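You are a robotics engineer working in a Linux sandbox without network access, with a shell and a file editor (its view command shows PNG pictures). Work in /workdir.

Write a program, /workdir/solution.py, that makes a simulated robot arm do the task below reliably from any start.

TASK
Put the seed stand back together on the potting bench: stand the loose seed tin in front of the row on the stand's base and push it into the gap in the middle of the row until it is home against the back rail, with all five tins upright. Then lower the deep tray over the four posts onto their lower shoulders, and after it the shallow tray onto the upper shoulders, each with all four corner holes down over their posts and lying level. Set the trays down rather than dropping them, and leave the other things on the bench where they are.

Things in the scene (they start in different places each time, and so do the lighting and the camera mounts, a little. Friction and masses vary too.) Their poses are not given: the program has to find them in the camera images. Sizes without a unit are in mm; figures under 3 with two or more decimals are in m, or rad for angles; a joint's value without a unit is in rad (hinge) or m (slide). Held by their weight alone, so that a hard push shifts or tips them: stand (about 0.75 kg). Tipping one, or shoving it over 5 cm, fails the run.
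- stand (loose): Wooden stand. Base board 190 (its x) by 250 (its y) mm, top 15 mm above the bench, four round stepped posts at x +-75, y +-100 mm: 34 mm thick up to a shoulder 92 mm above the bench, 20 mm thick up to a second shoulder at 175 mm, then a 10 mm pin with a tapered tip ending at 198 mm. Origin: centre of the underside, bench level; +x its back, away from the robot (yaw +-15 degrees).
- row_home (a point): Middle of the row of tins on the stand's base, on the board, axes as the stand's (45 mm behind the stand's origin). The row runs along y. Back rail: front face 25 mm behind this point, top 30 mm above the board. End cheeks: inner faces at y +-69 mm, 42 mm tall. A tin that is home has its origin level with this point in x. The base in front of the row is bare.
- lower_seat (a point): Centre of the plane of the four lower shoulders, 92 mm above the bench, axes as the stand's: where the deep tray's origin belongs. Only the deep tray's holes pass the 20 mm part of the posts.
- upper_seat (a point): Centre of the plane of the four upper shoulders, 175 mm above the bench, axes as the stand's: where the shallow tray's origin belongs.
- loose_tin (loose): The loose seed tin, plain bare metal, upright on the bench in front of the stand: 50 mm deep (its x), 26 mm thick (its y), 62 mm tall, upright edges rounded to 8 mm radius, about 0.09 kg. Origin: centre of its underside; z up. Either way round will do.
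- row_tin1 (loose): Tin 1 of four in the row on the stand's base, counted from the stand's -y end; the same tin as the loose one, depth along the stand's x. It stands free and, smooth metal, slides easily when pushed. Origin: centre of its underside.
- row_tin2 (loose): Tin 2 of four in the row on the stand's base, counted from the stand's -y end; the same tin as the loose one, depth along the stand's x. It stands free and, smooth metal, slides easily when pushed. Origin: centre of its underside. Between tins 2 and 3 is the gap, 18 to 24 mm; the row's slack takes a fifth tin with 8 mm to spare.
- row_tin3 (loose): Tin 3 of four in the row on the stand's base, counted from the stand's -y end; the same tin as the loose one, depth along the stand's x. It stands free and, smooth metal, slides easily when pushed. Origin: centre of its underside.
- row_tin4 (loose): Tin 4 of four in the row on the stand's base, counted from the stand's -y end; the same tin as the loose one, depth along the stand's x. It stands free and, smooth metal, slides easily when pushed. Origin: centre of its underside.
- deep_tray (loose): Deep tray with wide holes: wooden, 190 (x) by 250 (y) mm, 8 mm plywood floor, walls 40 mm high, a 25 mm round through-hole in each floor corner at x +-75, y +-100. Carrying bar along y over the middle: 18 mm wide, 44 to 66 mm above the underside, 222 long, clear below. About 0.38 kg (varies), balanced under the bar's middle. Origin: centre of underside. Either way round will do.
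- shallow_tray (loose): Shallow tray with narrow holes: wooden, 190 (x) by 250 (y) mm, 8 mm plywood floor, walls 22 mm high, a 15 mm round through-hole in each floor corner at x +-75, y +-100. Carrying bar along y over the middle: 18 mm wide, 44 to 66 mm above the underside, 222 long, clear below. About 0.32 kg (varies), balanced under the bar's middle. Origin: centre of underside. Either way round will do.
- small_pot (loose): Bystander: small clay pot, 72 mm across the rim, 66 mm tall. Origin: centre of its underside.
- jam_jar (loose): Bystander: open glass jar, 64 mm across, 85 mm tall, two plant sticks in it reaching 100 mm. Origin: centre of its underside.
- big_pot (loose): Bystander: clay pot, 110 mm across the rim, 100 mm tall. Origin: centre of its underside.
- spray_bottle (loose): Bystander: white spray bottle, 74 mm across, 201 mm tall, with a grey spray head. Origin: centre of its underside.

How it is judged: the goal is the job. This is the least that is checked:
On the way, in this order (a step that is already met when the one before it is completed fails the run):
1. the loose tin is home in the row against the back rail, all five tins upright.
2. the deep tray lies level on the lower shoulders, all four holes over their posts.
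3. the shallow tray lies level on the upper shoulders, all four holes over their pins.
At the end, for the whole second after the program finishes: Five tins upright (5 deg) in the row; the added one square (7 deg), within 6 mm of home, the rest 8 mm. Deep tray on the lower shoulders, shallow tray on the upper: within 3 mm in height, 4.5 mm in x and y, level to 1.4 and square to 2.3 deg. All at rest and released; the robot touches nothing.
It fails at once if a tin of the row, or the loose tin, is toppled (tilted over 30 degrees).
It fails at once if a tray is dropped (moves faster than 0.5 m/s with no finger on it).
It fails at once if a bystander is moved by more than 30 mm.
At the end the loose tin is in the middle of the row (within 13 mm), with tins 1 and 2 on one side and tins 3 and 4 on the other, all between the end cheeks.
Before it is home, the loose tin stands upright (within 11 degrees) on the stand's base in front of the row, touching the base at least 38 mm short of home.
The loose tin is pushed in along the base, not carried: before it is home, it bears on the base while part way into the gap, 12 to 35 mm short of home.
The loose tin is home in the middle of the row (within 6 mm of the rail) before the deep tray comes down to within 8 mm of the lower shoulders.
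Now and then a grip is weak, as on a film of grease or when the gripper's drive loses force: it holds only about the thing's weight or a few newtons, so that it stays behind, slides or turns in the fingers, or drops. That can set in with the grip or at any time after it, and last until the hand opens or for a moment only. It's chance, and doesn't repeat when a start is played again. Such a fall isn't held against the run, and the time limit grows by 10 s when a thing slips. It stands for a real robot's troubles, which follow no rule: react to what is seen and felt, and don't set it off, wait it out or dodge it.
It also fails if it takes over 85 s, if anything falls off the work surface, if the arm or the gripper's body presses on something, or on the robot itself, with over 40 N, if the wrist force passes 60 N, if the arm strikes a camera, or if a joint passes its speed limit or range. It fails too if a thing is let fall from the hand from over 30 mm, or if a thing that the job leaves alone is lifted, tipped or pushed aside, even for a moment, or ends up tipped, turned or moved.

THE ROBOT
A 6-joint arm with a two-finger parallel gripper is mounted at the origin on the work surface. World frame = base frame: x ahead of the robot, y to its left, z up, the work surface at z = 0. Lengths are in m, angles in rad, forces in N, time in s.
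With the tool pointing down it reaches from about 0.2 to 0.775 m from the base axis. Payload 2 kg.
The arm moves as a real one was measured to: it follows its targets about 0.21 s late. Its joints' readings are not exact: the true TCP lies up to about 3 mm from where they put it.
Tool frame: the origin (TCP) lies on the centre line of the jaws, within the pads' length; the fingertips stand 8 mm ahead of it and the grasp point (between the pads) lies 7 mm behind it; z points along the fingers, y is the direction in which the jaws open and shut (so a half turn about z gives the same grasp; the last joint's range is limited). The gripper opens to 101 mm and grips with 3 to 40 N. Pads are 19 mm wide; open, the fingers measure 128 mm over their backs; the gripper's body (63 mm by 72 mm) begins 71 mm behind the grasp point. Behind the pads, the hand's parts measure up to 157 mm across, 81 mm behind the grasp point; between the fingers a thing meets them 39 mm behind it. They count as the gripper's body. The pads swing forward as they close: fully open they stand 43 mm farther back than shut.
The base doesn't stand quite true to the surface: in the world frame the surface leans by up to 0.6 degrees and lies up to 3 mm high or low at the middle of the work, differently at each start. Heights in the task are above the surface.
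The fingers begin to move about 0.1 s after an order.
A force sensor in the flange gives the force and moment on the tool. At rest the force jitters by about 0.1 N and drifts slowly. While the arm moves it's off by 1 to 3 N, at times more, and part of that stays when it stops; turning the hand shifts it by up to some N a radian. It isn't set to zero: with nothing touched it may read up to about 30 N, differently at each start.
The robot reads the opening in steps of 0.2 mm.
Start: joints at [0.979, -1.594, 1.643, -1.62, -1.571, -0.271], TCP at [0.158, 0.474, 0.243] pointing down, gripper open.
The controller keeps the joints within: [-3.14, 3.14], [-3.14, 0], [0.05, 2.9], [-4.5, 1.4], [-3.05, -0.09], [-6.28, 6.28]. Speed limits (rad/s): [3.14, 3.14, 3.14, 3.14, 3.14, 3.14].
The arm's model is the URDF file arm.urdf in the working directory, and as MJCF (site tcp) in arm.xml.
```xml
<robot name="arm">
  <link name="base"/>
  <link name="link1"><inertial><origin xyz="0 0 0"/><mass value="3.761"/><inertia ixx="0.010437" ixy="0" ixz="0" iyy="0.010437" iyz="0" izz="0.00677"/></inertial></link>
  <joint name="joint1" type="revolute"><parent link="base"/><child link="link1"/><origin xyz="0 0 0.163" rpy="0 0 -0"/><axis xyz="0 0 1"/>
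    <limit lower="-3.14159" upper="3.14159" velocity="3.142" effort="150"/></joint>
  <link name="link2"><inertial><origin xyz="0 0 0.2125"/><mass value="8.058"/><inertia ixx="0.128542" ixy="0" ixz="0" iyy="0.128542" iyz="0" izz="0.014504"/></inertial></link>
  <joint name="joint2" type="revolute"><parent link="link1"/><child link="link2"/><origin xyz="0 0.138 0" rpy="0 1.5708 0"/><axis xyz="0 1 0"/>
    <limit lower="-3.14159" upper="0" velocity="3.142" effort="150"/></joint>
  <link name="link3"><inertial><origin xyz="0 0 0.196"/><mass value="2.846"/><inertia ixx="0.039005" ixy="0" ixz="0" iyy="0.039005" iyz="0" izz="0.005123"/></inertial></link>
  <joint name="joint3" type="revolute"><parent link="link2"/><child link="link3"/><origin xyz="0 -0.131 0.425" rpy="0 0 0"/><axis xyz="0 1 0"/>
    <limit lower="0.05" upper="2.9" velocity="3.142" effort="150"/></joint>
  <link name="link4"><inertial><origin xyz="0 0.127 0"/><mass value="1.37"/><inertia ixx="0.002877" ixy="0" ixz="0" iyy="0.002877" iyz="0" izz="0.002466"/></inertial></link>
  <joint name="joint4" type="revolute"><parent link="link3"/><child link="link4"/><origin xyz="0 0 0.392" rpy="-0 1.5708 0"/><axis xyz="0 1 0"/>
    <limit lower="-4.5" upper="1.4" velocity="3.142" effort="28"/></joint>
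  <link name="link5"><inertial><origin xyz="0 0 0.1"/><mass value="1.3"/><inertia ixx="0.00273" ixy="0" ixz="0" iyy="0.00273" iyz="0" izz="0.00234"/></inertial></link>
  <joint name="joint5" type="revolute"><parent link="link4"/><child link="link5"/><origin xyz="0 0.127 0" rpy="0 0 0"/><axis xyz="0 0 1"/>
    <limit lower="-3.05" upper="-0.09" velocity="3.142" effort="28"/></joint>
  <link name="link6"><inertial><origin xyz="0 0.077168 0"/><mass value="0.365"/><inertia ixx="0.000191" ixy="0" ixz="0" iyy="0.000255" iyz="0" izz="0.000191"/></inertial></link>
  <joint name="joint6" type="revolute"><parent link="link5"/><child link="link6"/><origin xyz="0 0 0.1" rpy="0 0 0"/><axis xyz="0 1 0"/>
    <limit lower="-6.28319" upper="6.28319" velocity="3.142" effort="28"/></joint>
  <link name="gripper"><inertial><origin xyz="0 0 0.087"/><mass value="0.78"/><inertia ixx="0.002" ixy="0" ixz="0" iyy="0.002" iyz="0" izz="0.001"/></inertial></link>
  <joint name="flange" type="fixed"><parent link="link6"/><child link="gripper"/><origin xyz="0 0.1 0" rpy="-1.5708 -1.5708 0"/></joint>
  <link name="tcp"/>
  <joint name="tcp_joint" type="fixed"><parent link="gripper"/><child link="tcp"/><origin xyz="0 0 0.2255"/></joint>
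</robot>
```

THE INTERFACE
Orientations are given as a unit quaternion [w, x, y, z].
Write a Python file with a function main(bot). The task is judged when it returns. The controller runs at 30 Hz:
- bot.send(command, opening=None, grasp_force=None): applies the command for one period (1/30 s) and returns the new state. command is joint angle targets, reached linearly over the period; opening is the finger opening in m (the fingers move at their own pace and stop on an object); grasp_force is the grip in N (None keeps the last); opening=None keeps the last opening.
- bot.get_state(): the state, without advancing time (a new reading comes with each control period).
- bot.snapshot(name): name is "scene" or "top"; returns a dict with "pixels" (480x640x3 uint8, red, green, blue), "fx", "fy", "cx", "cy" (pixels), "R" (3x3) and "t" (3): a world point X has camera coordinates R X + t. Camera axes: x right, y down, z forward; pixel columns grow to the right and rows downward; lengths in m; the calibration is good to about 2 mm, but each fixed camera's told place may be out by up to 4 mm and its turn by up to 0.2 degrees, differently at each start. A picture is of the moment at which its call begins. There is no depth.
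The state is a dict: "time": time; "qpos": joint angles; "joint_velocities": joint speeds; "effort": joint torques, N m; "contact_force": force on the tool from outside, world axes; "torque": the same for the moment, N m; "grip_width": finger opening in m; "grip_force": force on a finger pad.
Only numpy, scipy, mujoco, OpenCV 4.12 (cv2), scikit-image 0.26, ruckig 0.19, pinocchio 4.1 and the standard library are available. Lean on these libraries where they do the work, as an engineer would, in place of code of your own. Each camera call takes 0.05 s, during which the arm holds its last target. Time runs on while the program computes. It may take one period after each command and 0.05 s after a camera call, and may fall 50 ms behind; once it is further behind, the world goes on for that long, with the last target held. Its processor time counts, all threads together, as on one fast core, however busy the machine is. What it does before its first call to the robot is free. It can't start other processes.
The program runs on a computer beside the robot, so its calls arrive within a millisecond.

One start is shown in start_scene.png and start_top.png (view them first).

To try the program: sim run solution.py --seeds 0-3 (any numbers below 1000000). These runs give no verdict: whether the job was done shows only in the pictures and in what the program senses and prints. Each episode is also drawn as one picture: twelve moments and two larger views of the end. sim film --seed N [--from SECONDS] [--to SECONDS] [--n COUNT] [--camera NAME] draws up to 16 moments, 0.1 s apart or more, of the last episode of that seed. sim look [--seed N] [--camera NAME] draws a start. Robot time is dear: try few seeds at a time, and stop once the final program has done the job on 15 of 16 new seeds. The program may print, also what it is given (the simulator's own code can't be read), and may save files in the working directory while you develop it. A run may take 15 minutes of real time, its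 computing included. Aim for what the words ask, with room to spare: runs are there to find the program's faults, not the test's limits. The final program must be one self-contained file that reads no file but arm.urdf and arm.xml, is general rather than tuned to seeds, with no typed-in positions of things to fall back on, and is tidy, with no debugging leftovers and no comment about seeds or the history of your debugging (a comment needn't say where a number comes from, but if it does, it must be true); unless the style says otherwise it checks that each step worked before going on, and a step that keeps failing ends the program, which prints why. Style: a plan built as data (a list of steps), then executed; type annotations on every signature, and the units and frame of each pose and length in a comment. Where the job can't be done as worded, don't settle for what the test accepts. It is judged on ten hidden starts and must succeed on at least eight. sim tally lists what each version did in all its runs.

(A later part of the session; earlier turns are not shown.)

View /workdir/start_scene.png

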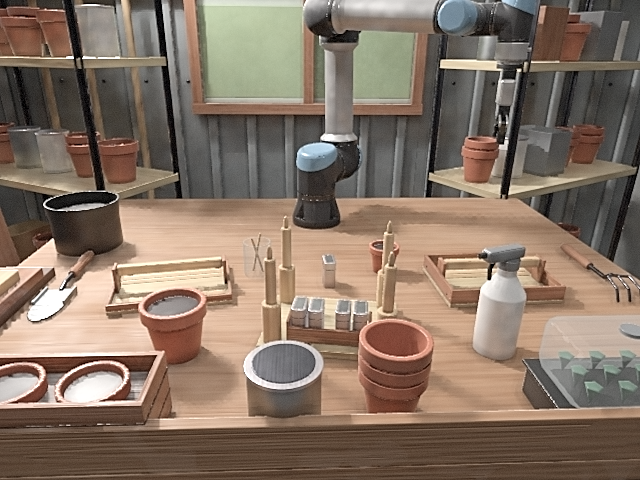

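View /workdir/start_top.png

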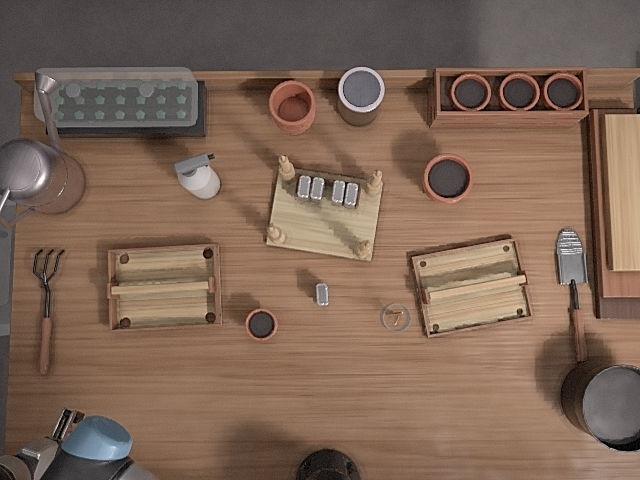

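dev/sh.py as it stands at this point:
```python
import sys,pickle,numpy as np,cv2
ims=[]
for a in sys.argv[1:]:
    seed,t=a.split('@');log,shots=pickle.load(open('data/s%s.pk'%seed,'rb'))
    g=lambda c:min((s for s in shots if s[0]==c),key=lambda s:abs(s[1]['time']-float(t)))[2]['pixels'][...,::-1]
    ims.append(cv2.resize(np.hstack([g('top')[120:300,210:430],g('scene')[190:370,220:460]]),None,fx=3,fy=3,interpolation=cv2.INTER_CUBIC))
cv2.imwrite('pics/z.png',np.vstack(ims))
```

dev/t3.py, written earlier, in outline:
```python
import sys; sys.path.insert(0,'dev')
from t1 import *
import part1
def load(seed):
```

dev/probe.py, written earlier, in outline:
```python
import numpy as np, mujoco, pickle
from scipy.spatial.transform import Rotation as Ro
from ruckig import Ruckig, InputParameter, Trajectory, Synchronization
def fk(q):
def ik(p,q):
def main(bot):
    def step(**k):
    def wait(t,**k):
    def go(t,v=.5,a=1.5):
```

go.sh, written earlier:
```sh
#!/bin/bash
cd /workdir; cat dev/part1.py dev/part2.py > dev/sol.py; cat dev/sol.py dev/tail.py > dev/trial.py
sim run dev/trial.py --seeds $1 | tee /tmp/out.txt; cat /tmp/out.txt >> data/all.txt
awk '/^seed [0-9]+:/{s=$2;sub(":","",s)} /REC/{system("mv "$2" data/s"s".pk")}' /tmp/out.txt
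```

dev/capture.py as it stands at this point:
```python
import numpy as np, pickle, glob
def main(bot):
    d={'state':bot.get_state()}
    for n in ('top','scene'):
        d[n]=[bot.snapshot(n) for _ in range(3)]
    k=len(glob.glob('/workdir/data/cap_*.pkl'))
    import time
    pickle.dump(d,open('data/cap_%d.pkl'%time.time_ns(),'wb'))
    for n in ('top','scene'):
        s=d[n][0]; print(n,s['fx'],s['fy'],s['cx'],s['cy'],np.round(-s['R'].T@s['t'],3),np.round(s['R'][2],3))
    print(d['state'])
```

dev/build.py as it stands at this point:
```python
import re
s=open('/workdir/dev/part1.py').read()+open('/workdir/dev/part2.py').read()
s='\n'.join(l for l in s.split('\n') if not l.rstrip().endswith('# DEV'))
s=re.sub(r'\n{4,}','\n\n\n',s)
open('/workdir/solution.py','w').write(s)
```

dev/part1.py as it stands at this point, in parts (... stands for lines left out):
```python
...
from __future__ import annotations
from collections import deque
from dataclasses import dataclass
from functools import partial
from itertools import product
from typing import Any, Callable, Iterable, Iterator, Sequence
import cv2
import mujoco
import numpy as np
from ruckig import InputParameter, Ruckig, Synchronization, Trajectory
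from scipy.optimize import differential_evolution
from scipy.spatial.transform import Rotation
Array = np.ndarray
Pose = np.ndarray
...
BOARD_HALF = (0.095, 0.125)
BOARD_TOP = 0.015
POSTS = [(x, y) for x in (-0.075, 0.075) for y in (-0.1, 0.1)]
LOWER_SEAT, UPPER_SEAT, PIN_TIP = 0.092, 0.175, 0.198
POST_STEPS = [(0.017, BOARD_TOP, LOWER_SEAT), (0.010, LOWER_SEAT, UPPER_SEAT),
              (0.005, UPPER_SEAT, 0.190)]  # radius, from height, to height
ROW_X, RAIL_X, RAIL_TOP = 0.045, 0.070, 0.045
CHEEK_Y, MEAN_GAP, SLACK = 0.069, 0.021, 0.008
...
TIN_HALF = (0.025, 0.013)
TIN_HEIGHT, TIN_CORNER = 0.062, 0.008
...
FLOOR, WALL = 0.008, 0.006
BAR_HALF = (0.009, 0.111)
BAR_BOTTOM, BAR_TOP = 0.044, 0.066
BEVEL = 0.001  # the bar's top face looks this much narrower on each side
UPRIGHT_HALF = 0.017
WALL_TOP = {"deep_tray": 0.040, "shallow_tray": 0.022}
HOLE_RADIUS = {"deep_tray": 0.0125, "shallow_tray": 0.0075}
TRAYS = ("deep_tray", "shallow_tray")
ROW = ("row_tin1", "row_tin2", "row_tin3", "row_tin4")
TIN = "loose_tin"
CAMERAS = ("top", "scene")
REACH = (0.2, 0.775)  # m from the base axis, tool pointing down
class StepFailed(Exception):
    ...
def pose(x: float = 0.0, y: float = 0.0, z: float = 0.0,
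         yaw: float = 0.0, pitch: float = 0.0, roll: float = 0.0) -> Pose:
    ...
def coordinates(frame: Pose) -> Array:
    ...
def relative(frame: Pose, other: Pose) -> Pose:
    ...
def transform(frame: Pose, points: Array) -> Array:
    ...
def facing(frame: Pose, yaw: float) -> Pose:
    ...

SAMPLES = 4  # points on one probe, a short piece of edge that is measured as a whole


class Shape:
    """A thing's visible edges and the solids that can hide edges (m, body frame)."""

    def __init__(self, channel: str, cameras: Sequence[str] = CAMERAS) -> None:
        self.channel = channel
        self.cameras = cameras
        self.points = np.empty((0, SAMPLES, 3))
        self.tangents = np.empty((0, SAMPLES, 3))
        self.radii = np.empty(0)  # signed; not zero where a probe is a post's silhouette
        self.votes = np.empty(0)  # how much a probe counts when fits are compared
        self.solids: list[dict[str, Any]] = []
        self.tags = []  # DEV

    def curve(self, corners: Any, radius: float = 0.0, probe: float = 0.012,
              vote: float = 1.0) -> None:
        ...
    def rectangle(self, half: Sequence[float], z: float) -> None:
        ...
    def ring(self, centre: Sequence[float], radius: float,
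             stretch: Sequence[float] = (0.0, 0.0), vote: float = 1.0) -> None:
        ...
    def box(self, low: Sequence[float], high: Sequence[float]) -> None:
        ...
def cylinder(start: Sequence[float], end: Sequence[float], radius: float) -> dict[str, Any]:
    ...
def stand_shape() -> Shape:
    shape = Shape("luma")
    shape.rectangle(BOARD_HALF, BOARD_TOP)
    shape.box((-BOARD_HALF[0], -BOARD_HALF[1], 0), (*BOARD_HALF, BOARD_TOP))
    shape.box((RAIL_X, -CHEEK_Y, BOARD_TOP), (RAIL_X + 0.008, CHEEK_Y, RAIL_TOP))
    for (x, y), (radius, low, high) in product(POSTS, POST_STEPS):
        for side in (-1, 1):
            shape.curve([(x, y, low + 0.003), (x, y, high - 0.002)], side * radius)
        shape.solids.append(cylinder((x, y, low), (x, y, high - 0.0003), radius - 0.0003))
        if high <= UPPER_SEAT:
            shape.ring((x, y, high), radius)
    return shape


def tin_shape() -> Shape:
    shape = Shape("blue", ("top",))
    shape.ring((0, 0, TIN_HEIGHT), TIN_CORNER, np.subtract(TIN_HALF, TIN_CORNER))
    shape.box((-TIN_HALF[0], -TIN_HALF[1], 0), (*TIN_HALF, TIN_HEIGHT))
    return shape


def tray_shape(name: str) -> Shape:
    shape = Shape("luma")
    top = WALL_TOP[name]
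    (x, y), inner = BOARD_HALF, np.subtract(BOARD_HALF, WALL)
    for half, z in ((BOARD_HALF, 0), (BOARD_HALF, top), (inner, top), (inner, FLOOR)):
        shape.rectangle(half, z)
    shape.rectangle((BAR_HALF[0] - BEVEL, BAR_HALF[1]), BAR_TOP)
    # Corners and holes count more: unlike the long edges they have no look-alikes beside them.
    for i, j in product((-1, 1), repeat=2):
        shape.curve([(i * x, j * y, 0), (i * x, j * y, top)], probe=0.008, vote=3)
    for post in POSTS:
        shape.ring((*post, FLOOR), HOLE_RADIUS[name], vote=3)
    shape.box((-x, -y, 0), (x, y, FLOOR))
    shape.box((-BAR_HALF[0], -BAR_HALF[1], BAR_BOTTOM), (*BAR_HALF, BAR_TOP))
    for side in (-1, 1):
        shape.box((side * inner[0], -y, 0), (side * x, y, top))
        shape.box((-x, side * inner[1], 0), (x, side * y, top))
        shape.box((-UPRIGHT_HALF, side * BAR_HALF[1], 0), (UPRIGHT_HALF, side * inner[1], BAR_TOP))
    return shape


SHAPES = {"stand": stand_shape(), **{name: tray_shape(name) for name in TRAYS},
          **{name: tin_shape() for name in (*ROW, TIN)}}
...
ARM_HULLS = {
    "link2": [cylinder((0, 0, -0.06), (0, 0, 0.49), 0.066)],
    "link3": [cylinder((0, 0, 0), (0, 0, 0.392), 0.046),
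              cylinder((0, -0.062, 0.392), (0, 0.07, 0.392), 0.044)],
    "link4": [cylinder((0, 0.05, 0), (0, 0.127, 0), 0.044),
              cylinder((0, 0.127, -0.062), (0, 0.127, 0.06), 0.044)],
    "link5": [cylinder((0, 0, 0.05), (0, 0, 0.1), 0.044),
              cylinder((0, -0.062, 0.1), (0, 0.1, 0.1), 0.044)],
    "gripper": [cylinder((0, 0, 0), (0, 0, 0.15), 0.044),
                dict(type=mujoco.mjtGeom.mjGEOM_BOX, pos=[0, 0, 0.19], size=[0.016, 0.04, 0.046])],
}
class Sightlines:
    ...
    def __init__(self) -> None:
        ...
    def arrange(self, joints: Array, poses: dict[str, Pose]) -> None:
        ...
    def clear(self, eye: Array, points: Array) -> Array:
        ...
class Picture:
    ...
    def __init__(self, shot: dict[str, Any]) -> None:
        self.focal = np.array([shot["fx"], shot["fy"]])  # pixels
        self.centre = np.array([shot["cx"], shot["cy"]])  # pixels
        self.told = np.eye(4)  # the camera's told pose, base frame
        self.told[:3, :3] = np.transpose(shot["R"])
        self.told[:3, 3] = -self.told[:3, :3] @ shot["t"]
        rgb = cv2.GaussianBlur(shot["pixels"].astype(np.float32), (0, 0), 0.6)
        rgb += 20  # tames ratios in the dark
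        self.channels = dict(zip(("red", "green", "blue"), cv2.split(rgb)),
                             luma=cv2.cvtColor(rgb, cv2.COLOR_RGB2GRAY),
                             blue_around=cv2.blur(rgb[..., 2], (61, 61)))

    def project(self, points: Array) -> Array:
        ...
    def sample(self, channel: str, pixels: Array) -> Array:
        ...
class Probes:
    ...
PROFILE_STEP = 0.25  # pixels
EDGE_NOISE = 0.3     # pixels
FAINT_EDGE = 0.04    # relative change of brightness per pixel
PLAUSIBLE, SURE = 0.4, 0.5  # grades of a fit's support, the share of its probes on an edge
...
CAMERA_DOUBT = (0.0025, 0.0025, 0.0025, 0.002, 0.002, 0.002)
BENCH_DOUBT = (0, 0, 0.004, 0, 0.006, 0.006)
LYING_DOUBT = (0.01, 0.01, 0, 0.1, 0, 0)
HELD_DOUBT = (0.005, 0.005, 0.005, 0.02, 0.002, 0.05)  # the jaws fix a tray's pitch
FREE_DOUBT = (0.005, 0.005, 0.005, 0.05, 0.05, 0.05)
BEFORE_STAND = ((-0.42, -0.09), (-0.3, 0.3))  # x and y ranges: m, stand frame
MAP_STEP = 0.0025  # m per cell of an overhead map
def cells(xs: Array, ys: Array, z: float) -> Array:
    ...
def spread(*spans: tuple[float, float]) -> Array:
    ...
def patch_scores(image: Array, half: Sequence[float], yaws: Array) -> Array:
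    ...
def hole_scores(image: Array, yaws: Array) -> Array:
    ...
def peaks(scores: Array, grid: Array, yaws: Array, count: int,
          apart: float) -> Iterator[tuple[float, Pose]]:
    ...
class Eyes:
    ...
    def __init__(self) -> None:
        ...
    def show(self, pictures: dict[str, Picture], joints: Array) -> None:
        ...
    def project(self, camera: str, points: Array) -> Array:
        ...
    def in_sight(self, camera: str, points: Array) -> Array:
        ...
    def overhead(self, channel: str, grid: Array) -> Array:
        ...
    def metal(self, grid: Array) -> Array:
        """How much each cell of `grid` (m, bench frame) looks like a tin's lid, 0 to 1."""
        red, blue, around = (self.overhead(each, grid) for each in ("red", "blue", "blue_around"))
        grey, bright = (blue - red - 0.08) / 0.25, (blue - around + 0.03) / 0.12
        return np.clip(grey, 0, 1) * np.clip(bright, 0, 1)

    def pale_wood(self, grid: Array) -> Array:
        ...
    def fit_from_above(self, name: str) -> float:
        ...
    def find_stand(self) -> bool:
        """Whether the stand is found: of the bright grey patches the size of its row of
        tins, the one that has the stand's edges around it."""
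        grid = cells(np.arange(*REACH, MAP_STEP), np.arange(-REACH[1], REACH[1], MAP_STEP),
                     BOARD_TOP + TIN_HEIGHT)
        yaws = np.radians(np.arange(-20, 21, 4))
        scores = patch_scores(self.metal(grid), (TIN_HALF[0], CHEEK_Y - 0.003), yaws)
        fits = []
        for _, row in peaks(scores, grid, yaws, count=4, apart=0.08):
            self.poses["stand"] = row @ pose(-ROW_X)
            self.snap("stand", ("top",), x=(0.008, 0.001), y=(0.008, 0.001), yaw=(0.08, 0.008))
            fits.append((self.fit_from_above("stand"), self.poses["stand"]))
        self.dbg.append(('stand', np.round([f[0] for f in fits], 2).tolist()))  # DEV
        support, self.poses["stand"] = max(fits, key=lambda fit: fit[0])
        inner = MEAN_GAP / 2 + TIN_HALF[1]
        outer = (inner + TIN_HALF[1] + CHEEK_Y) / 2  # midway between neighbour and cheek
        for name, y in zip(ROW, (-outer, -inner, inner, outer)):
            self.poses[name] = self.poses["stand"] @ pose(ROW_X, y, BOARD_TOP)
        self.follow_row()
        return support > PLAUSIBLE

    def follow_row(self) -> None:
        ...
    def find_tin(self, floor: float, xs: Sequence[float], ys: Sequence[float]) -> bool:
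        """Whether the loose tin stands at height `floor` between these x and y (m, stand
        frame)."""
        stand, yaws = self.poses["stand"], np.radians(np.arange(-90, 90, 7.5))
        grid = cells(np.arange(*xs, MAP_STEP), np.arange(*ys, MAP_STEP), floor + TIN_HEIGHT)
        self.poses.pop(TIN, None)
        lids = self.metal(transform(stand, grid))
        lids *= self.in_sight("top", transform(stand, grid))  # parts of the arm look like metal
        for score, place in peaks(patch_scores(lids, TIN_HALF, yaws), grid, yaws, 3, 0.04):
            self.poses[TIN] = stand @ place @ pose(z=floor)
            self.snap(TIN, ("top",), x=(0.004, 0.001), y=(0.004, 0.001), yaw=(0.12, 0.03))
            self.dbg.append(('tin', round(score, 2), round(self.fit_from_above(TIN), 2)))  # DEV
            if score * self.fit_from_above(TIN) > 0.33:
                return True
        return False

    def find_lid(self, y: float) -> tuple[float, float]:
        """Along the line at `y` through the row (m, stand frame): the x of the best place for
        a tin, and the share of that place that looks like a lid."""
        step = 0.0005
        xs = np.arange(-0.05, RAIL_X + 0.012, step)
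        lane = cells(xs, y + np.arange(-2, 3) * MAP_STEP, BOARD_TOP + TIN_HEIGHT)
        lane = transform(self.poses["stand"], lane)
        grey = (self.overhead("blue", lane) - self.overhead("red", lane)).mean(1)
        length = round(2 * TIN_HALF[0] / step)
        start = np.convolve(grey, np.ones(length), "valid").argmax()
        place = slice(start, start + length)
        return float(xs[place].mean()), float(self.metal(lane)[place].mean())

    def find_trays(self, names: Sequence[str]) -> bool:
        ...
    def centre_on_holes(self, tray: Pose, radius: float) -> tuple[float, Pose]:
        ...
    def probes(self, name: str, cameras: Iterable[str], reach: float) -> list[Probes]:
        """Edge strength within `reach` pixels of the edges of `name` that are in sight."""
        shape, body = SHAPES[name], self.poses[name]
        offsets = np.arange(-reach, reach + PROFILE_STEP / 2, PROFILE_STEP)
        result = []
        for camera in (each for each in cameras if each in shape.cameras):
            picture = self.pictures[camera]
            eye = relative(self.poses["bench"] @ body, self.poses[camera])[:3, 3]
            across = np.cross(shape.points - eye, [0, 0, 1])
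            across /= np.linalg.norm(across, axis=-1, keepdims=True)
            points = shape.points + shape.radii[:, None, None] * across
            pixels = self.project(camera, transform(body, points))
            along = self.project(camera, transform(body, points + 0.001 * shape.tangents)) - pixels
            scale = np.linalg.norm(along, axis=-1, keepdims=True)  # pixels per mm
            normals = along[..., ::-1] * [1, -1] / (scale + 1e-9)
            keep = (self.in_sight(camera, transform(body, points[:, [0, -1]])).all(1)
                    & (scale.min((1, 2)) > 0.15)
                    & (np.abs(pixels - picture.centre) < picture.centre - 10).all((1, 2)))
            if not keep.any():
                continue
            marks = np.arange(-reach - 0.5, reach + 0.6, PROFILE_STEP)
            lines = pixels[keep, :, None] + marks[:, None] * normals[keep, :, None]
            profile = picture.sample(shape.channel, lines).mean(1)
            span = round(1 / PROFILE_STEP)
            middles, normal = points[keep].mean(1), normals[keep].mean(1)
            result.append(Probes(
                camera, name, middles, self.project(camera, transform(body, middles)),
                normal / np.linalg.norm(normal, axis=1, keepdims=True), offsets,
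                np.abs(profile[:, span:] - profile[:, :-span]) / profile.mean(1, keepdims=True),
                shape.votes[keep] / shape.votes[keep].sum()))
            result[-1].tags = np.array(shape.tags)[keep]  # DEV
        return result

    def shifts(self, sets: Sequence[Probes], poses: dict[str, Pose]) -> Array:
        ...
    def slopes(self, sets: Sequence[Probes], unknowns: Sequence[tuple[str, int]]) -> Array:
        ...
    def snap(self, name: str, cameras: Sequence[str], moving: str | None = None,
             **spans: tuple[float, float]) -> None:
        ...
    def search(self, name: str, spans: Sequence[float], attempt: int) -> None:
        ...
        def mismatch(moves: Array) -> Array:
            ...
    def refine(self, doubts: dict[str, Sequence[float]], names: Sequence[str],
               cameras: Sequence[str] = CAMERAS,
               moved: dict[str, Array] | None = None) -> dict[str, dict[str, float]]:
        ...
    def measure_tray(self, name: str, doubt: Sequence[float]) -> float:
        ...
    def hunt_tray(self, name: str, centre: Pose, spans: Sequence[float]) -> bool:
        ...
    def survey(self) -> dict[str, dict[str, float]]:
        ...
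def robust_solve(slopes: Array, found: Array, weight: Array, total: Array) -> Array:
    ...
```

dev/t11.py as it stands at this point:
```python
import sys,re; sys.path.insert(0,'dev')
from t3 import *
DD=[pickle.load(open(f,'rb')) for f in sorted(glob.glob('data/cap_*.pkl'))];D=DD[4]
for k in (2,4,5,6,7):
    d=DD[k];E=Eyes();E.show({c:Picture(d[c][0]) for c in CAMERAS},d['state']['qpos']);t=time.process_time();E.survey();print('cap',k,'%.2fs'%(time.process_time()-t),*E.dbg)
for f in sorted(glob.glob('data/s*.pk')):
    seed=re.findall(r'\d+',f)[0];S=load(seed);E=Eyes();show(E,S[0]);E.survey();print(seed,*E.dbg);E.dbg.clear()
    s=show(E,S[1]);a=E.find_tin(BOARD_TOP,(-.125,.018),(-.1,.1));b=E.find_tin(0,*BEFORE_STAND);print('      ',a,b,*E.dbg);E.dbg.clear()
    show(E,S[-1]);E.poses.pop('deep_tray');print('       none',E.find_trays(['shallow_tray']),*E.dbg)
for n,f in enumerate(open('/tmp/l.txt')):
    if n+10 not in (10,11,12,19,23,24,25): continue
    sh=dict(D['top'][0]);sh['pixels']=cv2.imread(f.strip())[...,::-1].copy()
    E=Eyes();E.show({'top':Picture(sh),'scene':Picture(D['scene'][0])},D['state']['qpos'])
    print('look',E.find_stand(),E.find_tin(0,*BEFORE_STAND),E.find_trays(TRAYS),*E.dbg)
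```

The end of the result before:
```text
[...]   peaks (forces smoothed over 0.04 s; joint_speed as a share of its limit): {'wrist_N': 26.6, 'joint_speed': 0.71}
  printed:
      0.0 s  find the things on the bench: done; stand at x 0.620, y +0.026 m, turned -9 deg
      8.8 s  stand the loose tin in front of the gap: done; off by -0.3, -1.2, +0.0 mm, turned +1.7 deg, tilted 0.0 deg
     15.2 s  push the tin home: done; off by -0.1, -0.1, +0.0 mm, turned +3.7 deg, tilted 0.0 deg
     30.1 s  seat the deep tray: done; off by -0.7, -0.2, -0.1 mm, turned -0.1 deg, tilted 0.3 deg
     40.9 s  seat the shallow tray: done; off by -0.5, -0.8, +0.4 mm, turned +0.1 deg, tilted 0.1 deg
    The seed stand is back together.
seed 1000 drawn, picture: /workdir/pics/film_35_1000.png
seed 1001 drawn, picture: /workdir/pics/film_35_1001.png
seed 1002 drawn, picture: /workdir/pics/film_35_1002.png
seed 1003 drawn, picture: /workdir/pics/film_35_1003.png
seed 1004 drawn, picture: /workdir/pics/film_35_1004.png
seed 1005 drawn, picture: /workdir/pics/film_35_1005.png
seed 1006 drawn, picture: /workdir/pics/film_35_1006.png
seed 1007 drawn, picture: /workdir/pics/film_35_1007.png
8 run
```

```bash
cd /workdir; sim film --seed 1005 --from 4.2 --to 8.6 --n 16 --camera scene
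```

View /workdir/pics/film_35_1005.png

```text
picture: /workdir/pics/part_1_1005.png
```

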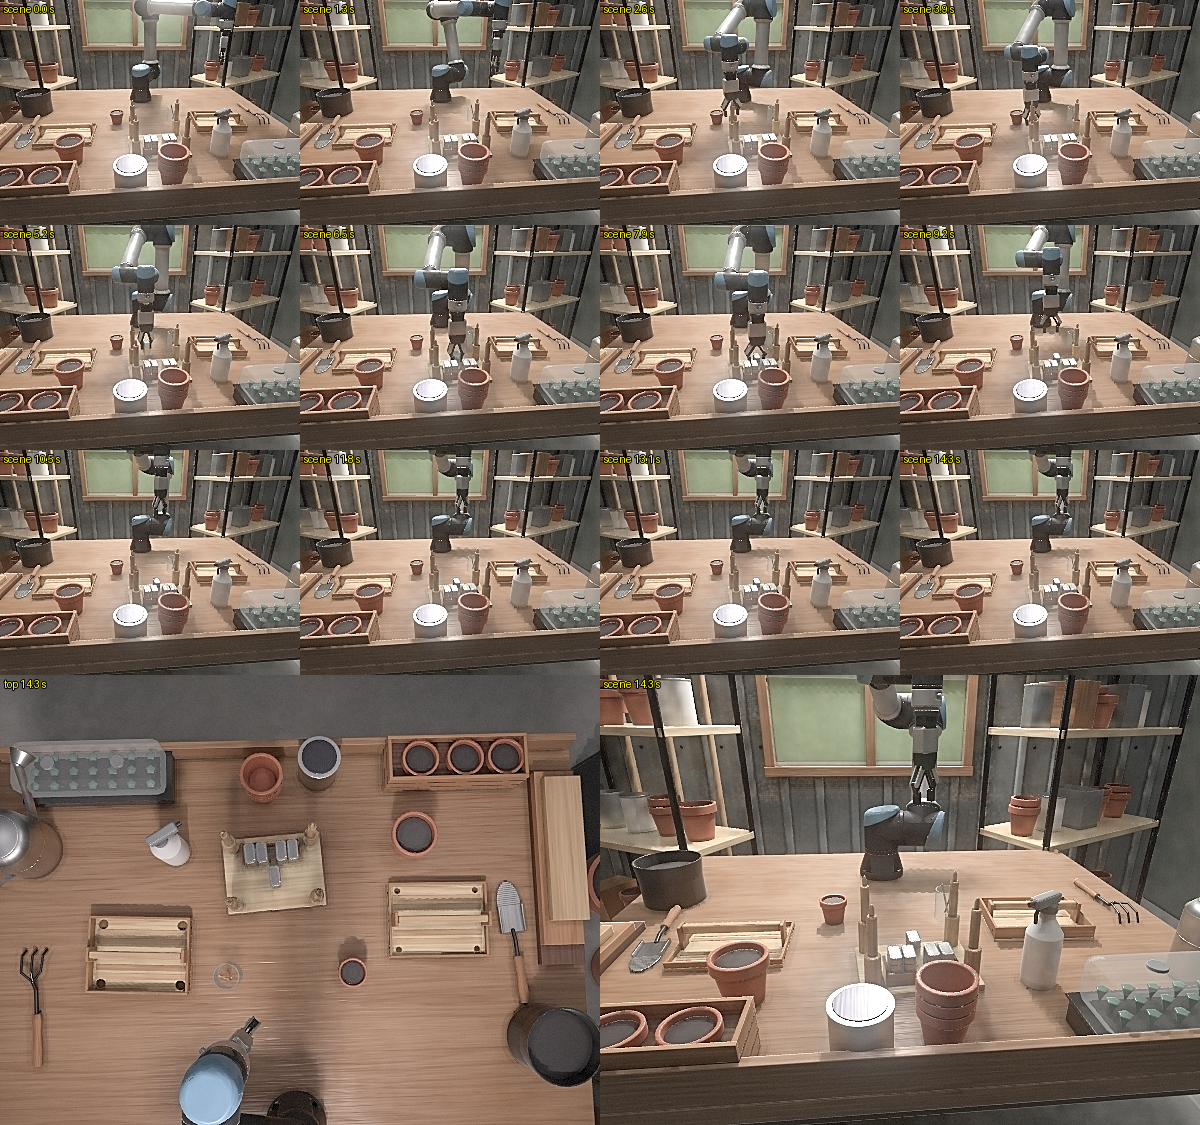

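```bash
cd /workdir; dev/go.sh 1005 | tail -4; mkdir -p data/old; mv data/cap_*.pkl data/old/; sed -i 's/range(3)/range(1)/; /print/d; /^    for n in (.top.,.scene.):$/{N;/s=d/d}' dev/capture.py; cat > dev/capture.py <<'E'
import pickle, time
def main(bot):
    d={'state':bot.get_state()}
    for n in ('top','scene'): d[n]=[bot.snapshot(n)]
    pickle.dump(d,open('data/cap_%d.pkl'%time.time_ns(),'wb'))
E
sim run dev/capture.py --seeds 100-123 | tail -1; mv data/old/* data/; python dev/sh.py 1005@9
```

View /workdir/pics/z.png

```text
    Giving up: could not stand the loose tin in front of the gap.
    REC data/run_248657964.pk
seed 1005 drawn, picture: /workdir/pics/film_36_1005.png
1 run
24 run
```

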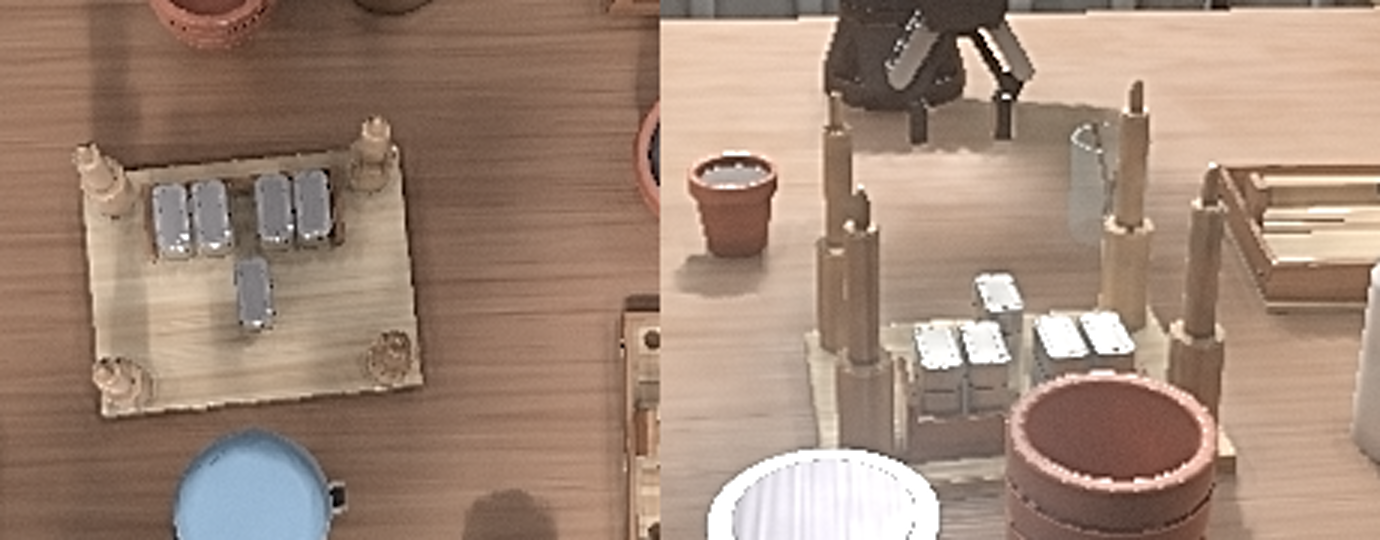

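```bash
cd /workdir; export OMP_NUM_THREADS=1 OPENBLAS_NUM_THREADS=1; python - <<'E'
s=open('dev/part1.py').read()
def rep(a,b):
    global s
    assert s.count(a)>=1,a
    s=s.replace(a,b)
rep('''        red, blue, around = (self.overhead(each, grid) for each in ("red", "blue", "blue_around"))
        grey, bright = (blue - red - 0.08) / 0.25, (blue - around + 0.03) / 0.12
        return np.clip(grey, 0, 1) * np.clip(bright, 0, 1)
''','''        grey = (self.overhead("grey", grid) - 0.08) / 0.25
        not_black = (self.overhead("blue", grid) + 0.3) / 0.3
        return np.clip(grey, 0, 1) * np.clip(not_black, 0, 1)
''')
rep("blue_around=cv2.blur(rgb[..., 2], (61, 61)))","grey=100 * rgb[..., 2] / rgb[..., 0])  # high on metal, low on wood")
rep('''        grey = (self.overhead("blue", lane) - self.overhead("red", lane)).mean(1)''','''        grey = self.overhead("grey", lane).mean(1)''')
rep('''channel: str, cameras: Sequence[str] = CAMERAS) -> None:
        self.channel = channel''','''channels: Sequence[str], cameras: Sequence[str] = CAMERAS) -> None:
        self.channels = channels  # of a Picture: those in which the edges show''')
rep('Shape("luma")','Shape(("luma",))')
rep('Shape("blue", ("top",))','Shape(("blue", "grey"), ("top",))')
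rep('''            profile = picture.sample(shape.channel, lines).mean(1)
''','''            profiles = np.array([picture.sample(each, lines).mean(1) for each in shape.channels])
            profiles /= profiles.mean(2, keepdims=True)
''')
rep("np.abs(profile[:, span:] - profile[:, :-span]) / profile.mean(1, keepdims=True),","np.linalg.norm(profiles[..., span:] - profiles[..., :-span], axis=0),")
rep("count=4, apart=0.08","count=6, apart=0.08")
rep("grid, yaws, 3, 0.04)","grid, yaws, 4, 0.04)")
open('dev/part1.py','w').write(s)
E
cat > dev/t12.py <<'E'
import sys,re; sys.path.insert(0,'dev')
from t3 import *
import probe
def setch(c):
    for n in (*ROW,TIN): SHAPES[n].channels=c
for f in sorted(glob.glob('data/s*.pk')):
    seed=re.findall(r'\d+',f)[0];S=load(seed);o='%4s'%seed
    low=[s for s in S if abs(probe.fk(s[0]['qpos'])[0][2]-.125)<.015]
    for ch in (('blue',),('grey',),('blue','grey')):
        setch(ch);E=Eyes();show(E,S[0]);r=E.survey();on=lambda n:coordinates(facing(relative(E.poses['stand'],E.poses[n]),0))*U
        o+=' | gap %4.1f row %.2f'%((on('row_tin2')[1]+on('row_tin3')[1])/2,min(r[n]['top'] for n in ROW))
        done=len(S)>6 and seed not in('1005',)
        show(E,low[-2] if done else low[-1]);E.refine({'stand':LYING_DOUBT},['stand']);E.dbg.clear();a=E.find_tin(BOARD_TOP,(-.125,.018),(-.1,.1));c=on(TIN)
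        o+=' y %4.1f yaw %4.1f %.2f %.2f'%(c[1],c[3],*E.dbg[0][1:])
        if done:
            show(E,low[-1]);E.refine({'stand':LYING_DOUBT},['stand']);x,l=E.find_lid(c[1]/1e3);E.poses[TIN]=E.poses['stand']@pose(x,c[1]/1e3,BOARD_TOP)
            for n,p in zip(ROW,(-2,-1,1,2)): E.poses[n]=E.poses['stand']@pose(x,p*.027,BOARD_TOP)
            E.snap(TIN,CAMERAS,y=(.004,.001),yaw=(.15,.03));E.fit_from_above(TIN);o+=' home %4.1f'%on(TIN)[3]
    print(o,'lid %.2f'%l if done else '')
E
python dev/t12.py
cat > dev/t13.py <<'E'
import sys,re; sys.path.insert(0,'dev')
from t3 import *
L=[(d['state'],d['top'][0],d['scene'][0]) for d in (pickle.load(open(f,'rb')) for f in sorted(glob.glob('data/cap_*.pkl')))]+[load(s)[0] for s in (1005,13,15,18,21,22)]
for s in L:
    E=Eyes();show(E,s);t=time.process_time()
    try: r=E.survey()
    except StepFailed as e: print('FAIL',e,E.dbg);continue
    t=time.process_time()-t;st=E.dbg[0][1];tin=[d for d in E.dbg if d[0]=='tin'];tr=sorted([max(d[1])*d[2] for d in E.dbg if d[0] in('deep','shal')])
    o='%.2fs stand rank %d %.2f/%.2f scene %.2f tin#%d %.2f trays %.2f/%.2f rowsup %.2f lid %.2f'%(t,np.argmax(st),*sorted(st)[:-3:-1],r['stand']['scene'],len(tin),tin[-1][1]*tin[-1][2],tr[-2],tr[-3],min(r[n]['top'] for n in ROW),min(E.find_lid(y)[1] for y in(-.054,-.027,.027,.054)))
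    u,v=E.project('top',transform(E.poses[TIN],np.array([0,0,.06]))).astype(int);sh=dict(s[1]);sh['pixels']=sh['pixels'].copy();sh['pixels'][v-16:v+16,u-16:u+16]=sh['pixels'][v+50:v+82,u-16:u+16]
    show(E,(s[0],sh,s[2]));E.dbg.clear();E.find_tin(0,*BEFORE_STAND);print(o,'false tin %.2f'%max(d[1]*d[2] for d in E.dbg),(coordinates(E.poses['bench'])*U)[[2,4,5]])
E
python dev/t13.py
```

```text
   0 | gap  0.0 row 1.00 y  0.0 yaw  1.2 0.71 1.00 home  1.8 | gap -0.0 row 0.71 y  0.1 yaw  1.0 0.71 1.00 home  1.8 | gap  0.0 row 1.00 y  0.0 yaw  1.2 0.71 1.00 home  1.8 lid 0.99
   1 | gap -0.1 row 0.76 y -0.1 yaw -0.1 0.84 1.00 home  0.3 | gap  0.1 row 0.65 y -0.3 yaw  0.7 0.84 1.00 home -1.1 | gap -0.1 row 0.76 y -0.1 yaw -0.2 0.84 1.00 home  0.3 lid 0.97
1005 | gap -0.4 row 0.82 y -2.2 yaw  0.5 0.71 0.82 | gap -0.6 row 0.71 y -3.4 yaw -1.5 0.71 0.88 | gap -0.4 row 0.82 y -2.5 yaw  2.1 0.71 0.88 
  13 | gap  0.6 row 0.82 y  0.7 yaw -1.9 0.79 0.76 home -0.8 | gap  0.4 row 0.59 y -0.4 yaw  0.6 0.79 1.00 home -1.8 | gap  0.6 row 0.82 y  0.6 yaw -1.7 0.79 0.76 home -0.8 lid 0.98
  14 | gap  0.4 row 1.00 y  0.3 yaw -0.6 0.72 0.94 home  0.3 | gap  0.7 row 0.59 y -0.2 yaw -0.2 0.72 0.94 home -1.6 | gap  0.5 row 1.00 y  0.2 yaw -0.5 0.72 1.00 home -3.6 lid 1.00
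  15 | gap  1.4 row 0.76 y  1.7 yaw -2.5 0.80 0.71 home -6.4 | gap  0.9 row 0.76 y  1.0 yaw -1.0 0.80 1.00 home -2.1 | gap  1.4 row 0.76 y  1.6 yaw -2.5 0.80 0.71 home -1.0 lid 0.97
  16 | gap  0.4 row 0.94 y  0.4 yaw -0.5 0.79 0.94 home  0.5 | gap  0.4 row 0.65 y -0.1 yaw  1.1 0.79 1.00 home -1.4 | gap  0.4 row 0.94 y  0.3 yaw -0.3 0.79 0.94 home  0.5 lid 0.98
  17 | gap  0.8 row 0.76 y  1.0 yaw  0.8 0.71 1.00 home -0.4 | gap  1.1 row 0.59 y  1.4 yaw  0.7 0.71 1.00 home  0.9 | gap  0.8 row 0.76 y  1.0 yaw  0.8 0.71 1.00 home -0.5 lid 0.98
  18 | gap  0.0 row 0.82 y  0.0 yaw  0.3 0.80 0.76 home  0.3 | gap -0.0 row 0.71 y -0.3 yaw -0.0 0.80 1.00 home -1.4 | gap  0.0 row 0.82 y -0.1 yaw  0.4 0.80 0.88 home  0.4 lid 0.96
  19 | gap  0.7 row 1.00 y  0.6 yaw  0.6 0.82 1.00 home  1.0 | gap  0.6 row 0.59 y  0.8 yaw  1.3 0.82 0.88 home  0.3 | gap  0.8 row 1.00 y  0.6 yaw  0.7 0.82 1.00 home  1.0 lid 0.98
   2 | gap  0.6 row 1.00 y  0.5 yaw -0.0 0.66 1.00 home  0.5 | gap  0.6 row 0.65 y  0.5 yaw -0.5 0.66 0.94 home  0.1 | gap  0.6 row 1.00 y  0.5 yaw -0.0 0.66 1.00 home  1.7 lid 0.99
  20 | gap -1.0 row 0.76 y -2.0 yaw -0.7 0.76 1.00 home  0.5 | gap -0.7 row 0.59 y -2.0 yaw -0.2 0.76 0.88 home -1.8 | gap -1.0 row 0.76 y -2.0 yaw -0.7 0.76 1.00 home  0.4 lid 0.94
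  21 | gap  0.3 row 0.94 y -0.0 yaw  0.4 0.76 0.94 home  0.3 | gap  0.4 row 1.00 y  0.2 yaw  0.4 0.76 0.94 home -1.0 | gap  0.2 row 0.94 y -0.0 yaw  0.5 0.76 1.00 home  0.2 lid 0.91
  22 | gap  0.3 row 0.94 y  0.2 yaw  1.1 0.56 0.82 home  1.3 | gap  0.7 row 0.59 y  1.0 yaw  1.1 0.56 1.00 home  1.1 | gap  0.3 row 1.00 y  0.2 yaw  1.1 0.56 0.88 home  1.3 lid 1.00
   3 | gap -0.3 row 1.00 y  0.6 yaw  0.4 0.80 1.00 home  0.2 | gap -0.0 row 0.71 y  1.0 yaw  0.2 0.80 0.88 home -3.5 | gap -0.3 row 1.00 y  0.6 yaw  0.5 0.80 1.00 home  0.3 lid 0.97
   4 | gap  0.3 row 1.00 y  0.3 yaw  0.6 0.78 1.00 home  0.0 | gap  0.4 row 0.65 y  0.4 yaw  0.1 0.78 1.00 home  0.4 | gap  0.3 row 1.00 y  0.3 yaw  0.6 0.78 1.00 home -0.0 lid 0.94
0.62s stand rank 0 0.77/0.28 scene 0.74 tin#1 0.90 trays 0.42/0.03 rowsup 0.76 lid 0.97 false tin 0.17 [0.4 0.4 0.1]
0.59s stand rank 0 0.80/0.26 scene 0.68 tin#1 0.93 trays 0.50/0.07 rowsup 1.00 lid 1.00 false tin 0.16 [-4.5 -0.3  0.5]
0.68s stand rank 0 0.79/0.29 scene 0.66 tin#1 0.86 trays 0.38/0.03 rowsup 1.00 lid 0.96 false tin 0.18 [-8.4 -0.7  0.1]
0.58s stand rank 0 0.82/0.29 scene 0.70 tin#1 0.92 trays 0.49/0.06 rowsup 1.00 lid 0.98 false tin 0.14 [ 3.2 -0.   0.4]
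0.59s stand rank 0 0.79/0.26 scene 0.61 tin#1 0.87 trays 0.51/0.06 rowsup 0.88 lid 0.97 false tin 0.11 [-4.7 -0.1  0.4]
0.59s stand rank 0 0.77/0.26 scene 0.64 tin#1 0.85 trays 0.37/0.07 rowsup 1.00 lid 0.93 false tin 0.15 [ 4.3  0.4 -0.1]
0.69s stand rank 0 0.82/0.29 scene 0.68 tin#1 0.87 trays 0.40/0.03 rowsup 0.88 lid 0.95 false tin 0.14 [1.2 0.1 0. ]
0.59s stand rank 0 0.83/0.26 scene 0.69 tin#1 0.90 trays 0.42/0.05 rowsup 1.00 lid 0.98 false tin 0.15 [-2.1 -0.3  0.4]
0.60s stand rank 0 0.75/0.23 scene 0.67 tin#1 0.82 trays 0.40/0.05 rowsup 0.88 lid 0.89 false tin 0.09 [-10.2  -0.7  -0.3]
0.67s stand rank 0 0.76/0.25 scene 0.77 tin#1 0.84 trays 0.39/0.04 rowsup 0.88 lid 0.89 false tin 0.16 [-7.5 -0.3  0.1]
0.61s stand rank 0 0.74/0.24 scene 0.66 tin#1 0.90 trays 0.36/0.04 rowsup 0.82 lid 0.98 false tin 0.16 [-3.3 -0.2  0.5]
0.55s stand rank 0 0.74/0.27 scene 0.62 tin#1 0.82 trays 0.36/0.03 rowsup 0.94 lid 0.90 false tin 0.05 [ 0.9  0.2 -0.1]
0.59s stand rank 0 0.74/0.24 scene 0.74 tin#1 0.88 trays 0.41/0.06 rowsup 0.71 lid 0.97 false tin 0.03 [-1.6  0.3  0.2]
0.54s stand rank 0 0.84/0.25 scene 0.70 tin#1 0.86 trays 0.50/0.03 rowsup 0.94 lid 0.97 false tin 0.06 [2.  0.1 0.1]
0.56s stand rank 0 0.79/0.28 scene 0.74 tin#1 0.87 trays 0.41/0.05 rowsup 1.00 lid 0.97 false tin 0.13 [-5.1 -0.4  0.4]
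0.60s stand rank 0 0.78/0.23 scene 0.67 tin#1 0.87 trays 0.37/0.03 rowsup 1.00 lid 0.97 false tin 0.11 [-5.5 -0.  -0.2]
0.55s stand rank 0 0.78/0.27 scene 0.72 tin#1 0.91 trays 0.51/0.05 rowsup 1.00 lid 0.99 false tin 0.12 [-2.2 -0.5  0.2]
0.55s stand rank 0 0.72/0.30 scene 0.62 tin#1 0.87 trays 0.43/0.07 rowsup 0.94 lid 0.98 false tin 0.10 [-7.8 -0.6  0.1]
0.55s stand rank 0 0.76/0.31 scene 0.72 tin#1 0.88 trays 0.39/0.04 rowsup 1.00 lid 0.97 false tin 0.12 [-0.6 -0.3 -0.5]
0.65s stand rank 0 0.72/0.32 scene 0.61 tin#1 0.88 trays 0.39/0.03 rowsup 1.00 lid 0.98 false tin 0.07 [-3.1 -0.3 -0.4]
0.57s stand rank 0 0.85/0.26 scene 0.65 tin#1 0.93 trays 0.43/0.03 rowsup 1.00 lid 1.00 false tin 0.17 [-5.  -0.3 -0.3]
0.58s stand rank 0 0.80/0.28 scene 0.61 tin#1 0.82 trays 0.33/0.04 rowsup 1.00 lid 0.88 false tin 0.15 [-4.4 -0.3 -0.4]
0.66s stand rank 0 0.79/0.24 scene 0.68 tin#1 0.92 trays 0.35/0.05 rowsup 1.00 lid 0.98 false tin 0.27 [2.1 0.  0.2]
0.60s stand rank 0 0.79/0.25 scene 0.71 tin#1 0.88 trays 0.38/0.03 rowsup 1.00 lid 0.99 false tin 0.11 [-2.6  0.1 -0.3]
0.59s stand rank 0 0.75/0.32 scene 0.74 tin#1 0.82 trays 0.35/0.06 rowsup 1.00 lid 0.91 false tin 0.06 [-1.3 -0.2  0.1]
0.65s stand rank 0 0.83/0.24 scene 0.64 tin#1 0.93 trays 0.48/0.08 rowsup 0.94 lid 0.98 false tin 0.17 [-3.1 -0.1  0.2]
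0.59s stand rank 0 0.82/0.26 scene 0.65 tin#1 0.93 trays 0.41/0.05 rowsup 0.88 lid 1.00 false tin 0.18 [0.5 0.1 0.4]
0.58s stand rank 0 0.71/0.27 scene 0.59 tin#1 0.87 trays 0.46/0.10 rowsup 0.94 lid 0.93 false tin 0.11 [-2.7 -0.2  0.2]
0.58s stand rank 0 0.78/0.26 scene 0.73 tin#1 0.87 trays 0.45/0.04 rowsup 1.00 lid 0.96 false tin 0.06 [-4.1  0.1 -0.4]
0.63s stand rank 0 0.76/0.26 scene 0.70 tin#1 0.83 trays 0.40/0.02 rowsup 1.00 lid 0.95 false tin 0.08 [-4.5 -0.2 -0.2]
0.61s stand rank 0 0.81/0.22 scene 0.55 tin#1 0.85 trays 0.41/0.03 rowsup 0.88 lid 0.97 false tin 0.08 [-1.9 -0.   0.1]
0.59s stand rank 0 0.80/0.28 scene 0.58 tin#1 0.85 trays 0.37/0.05 rowsup 1.00 lid 0.95 false tin 0.08 [1.7 0.1 0.3]
0.64s stand rank 0 0.78/0.26 scene 0.72 tin#1 0.85 trays 0.46/0.03 rowsup 0.82 lid 0.97 false tin 0.08 [-3.2  0.1  0.3]
0.60s stand rank 0 0.83/0.26 scene 0.73 tin#1 0.89 trays 0.39/0.03 rowsup 0.82 lid 0.98 false tin 0.13 [-0.4  0.1  0.1]
0.69s stand rank 0 0.76/0.27 scene 0.71 tin#1 0.88 trays 0.24/0.02 rowsup 0.76 lid 0.98 false tin 0.08 [-4.  -0.1  0.6]
0.57s stand rank 0 0.80/0.32 scene 0.74 tin#1 0.87 trays 0.41/0.05 rowsup 0.82 lid 0.96 false tin 0.10 [-5.  -0.5  0.2]
0.57s stand rank 0 0.81/0.28 scene 0.76 tin#1 0.82 trays 0.48/0.07 rowsup 0.94 lid 0.92 false tin 0.04 [ 3.9  0.3 -0.1]
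0.57s stand rank 1 0.82/0.24 scene 0.75 tin#1 0.93 trays 0.49/0.06 rowsup 1.00 lid 1.00 false tin 0.09 [-1.6  0.2 -0.1]
```

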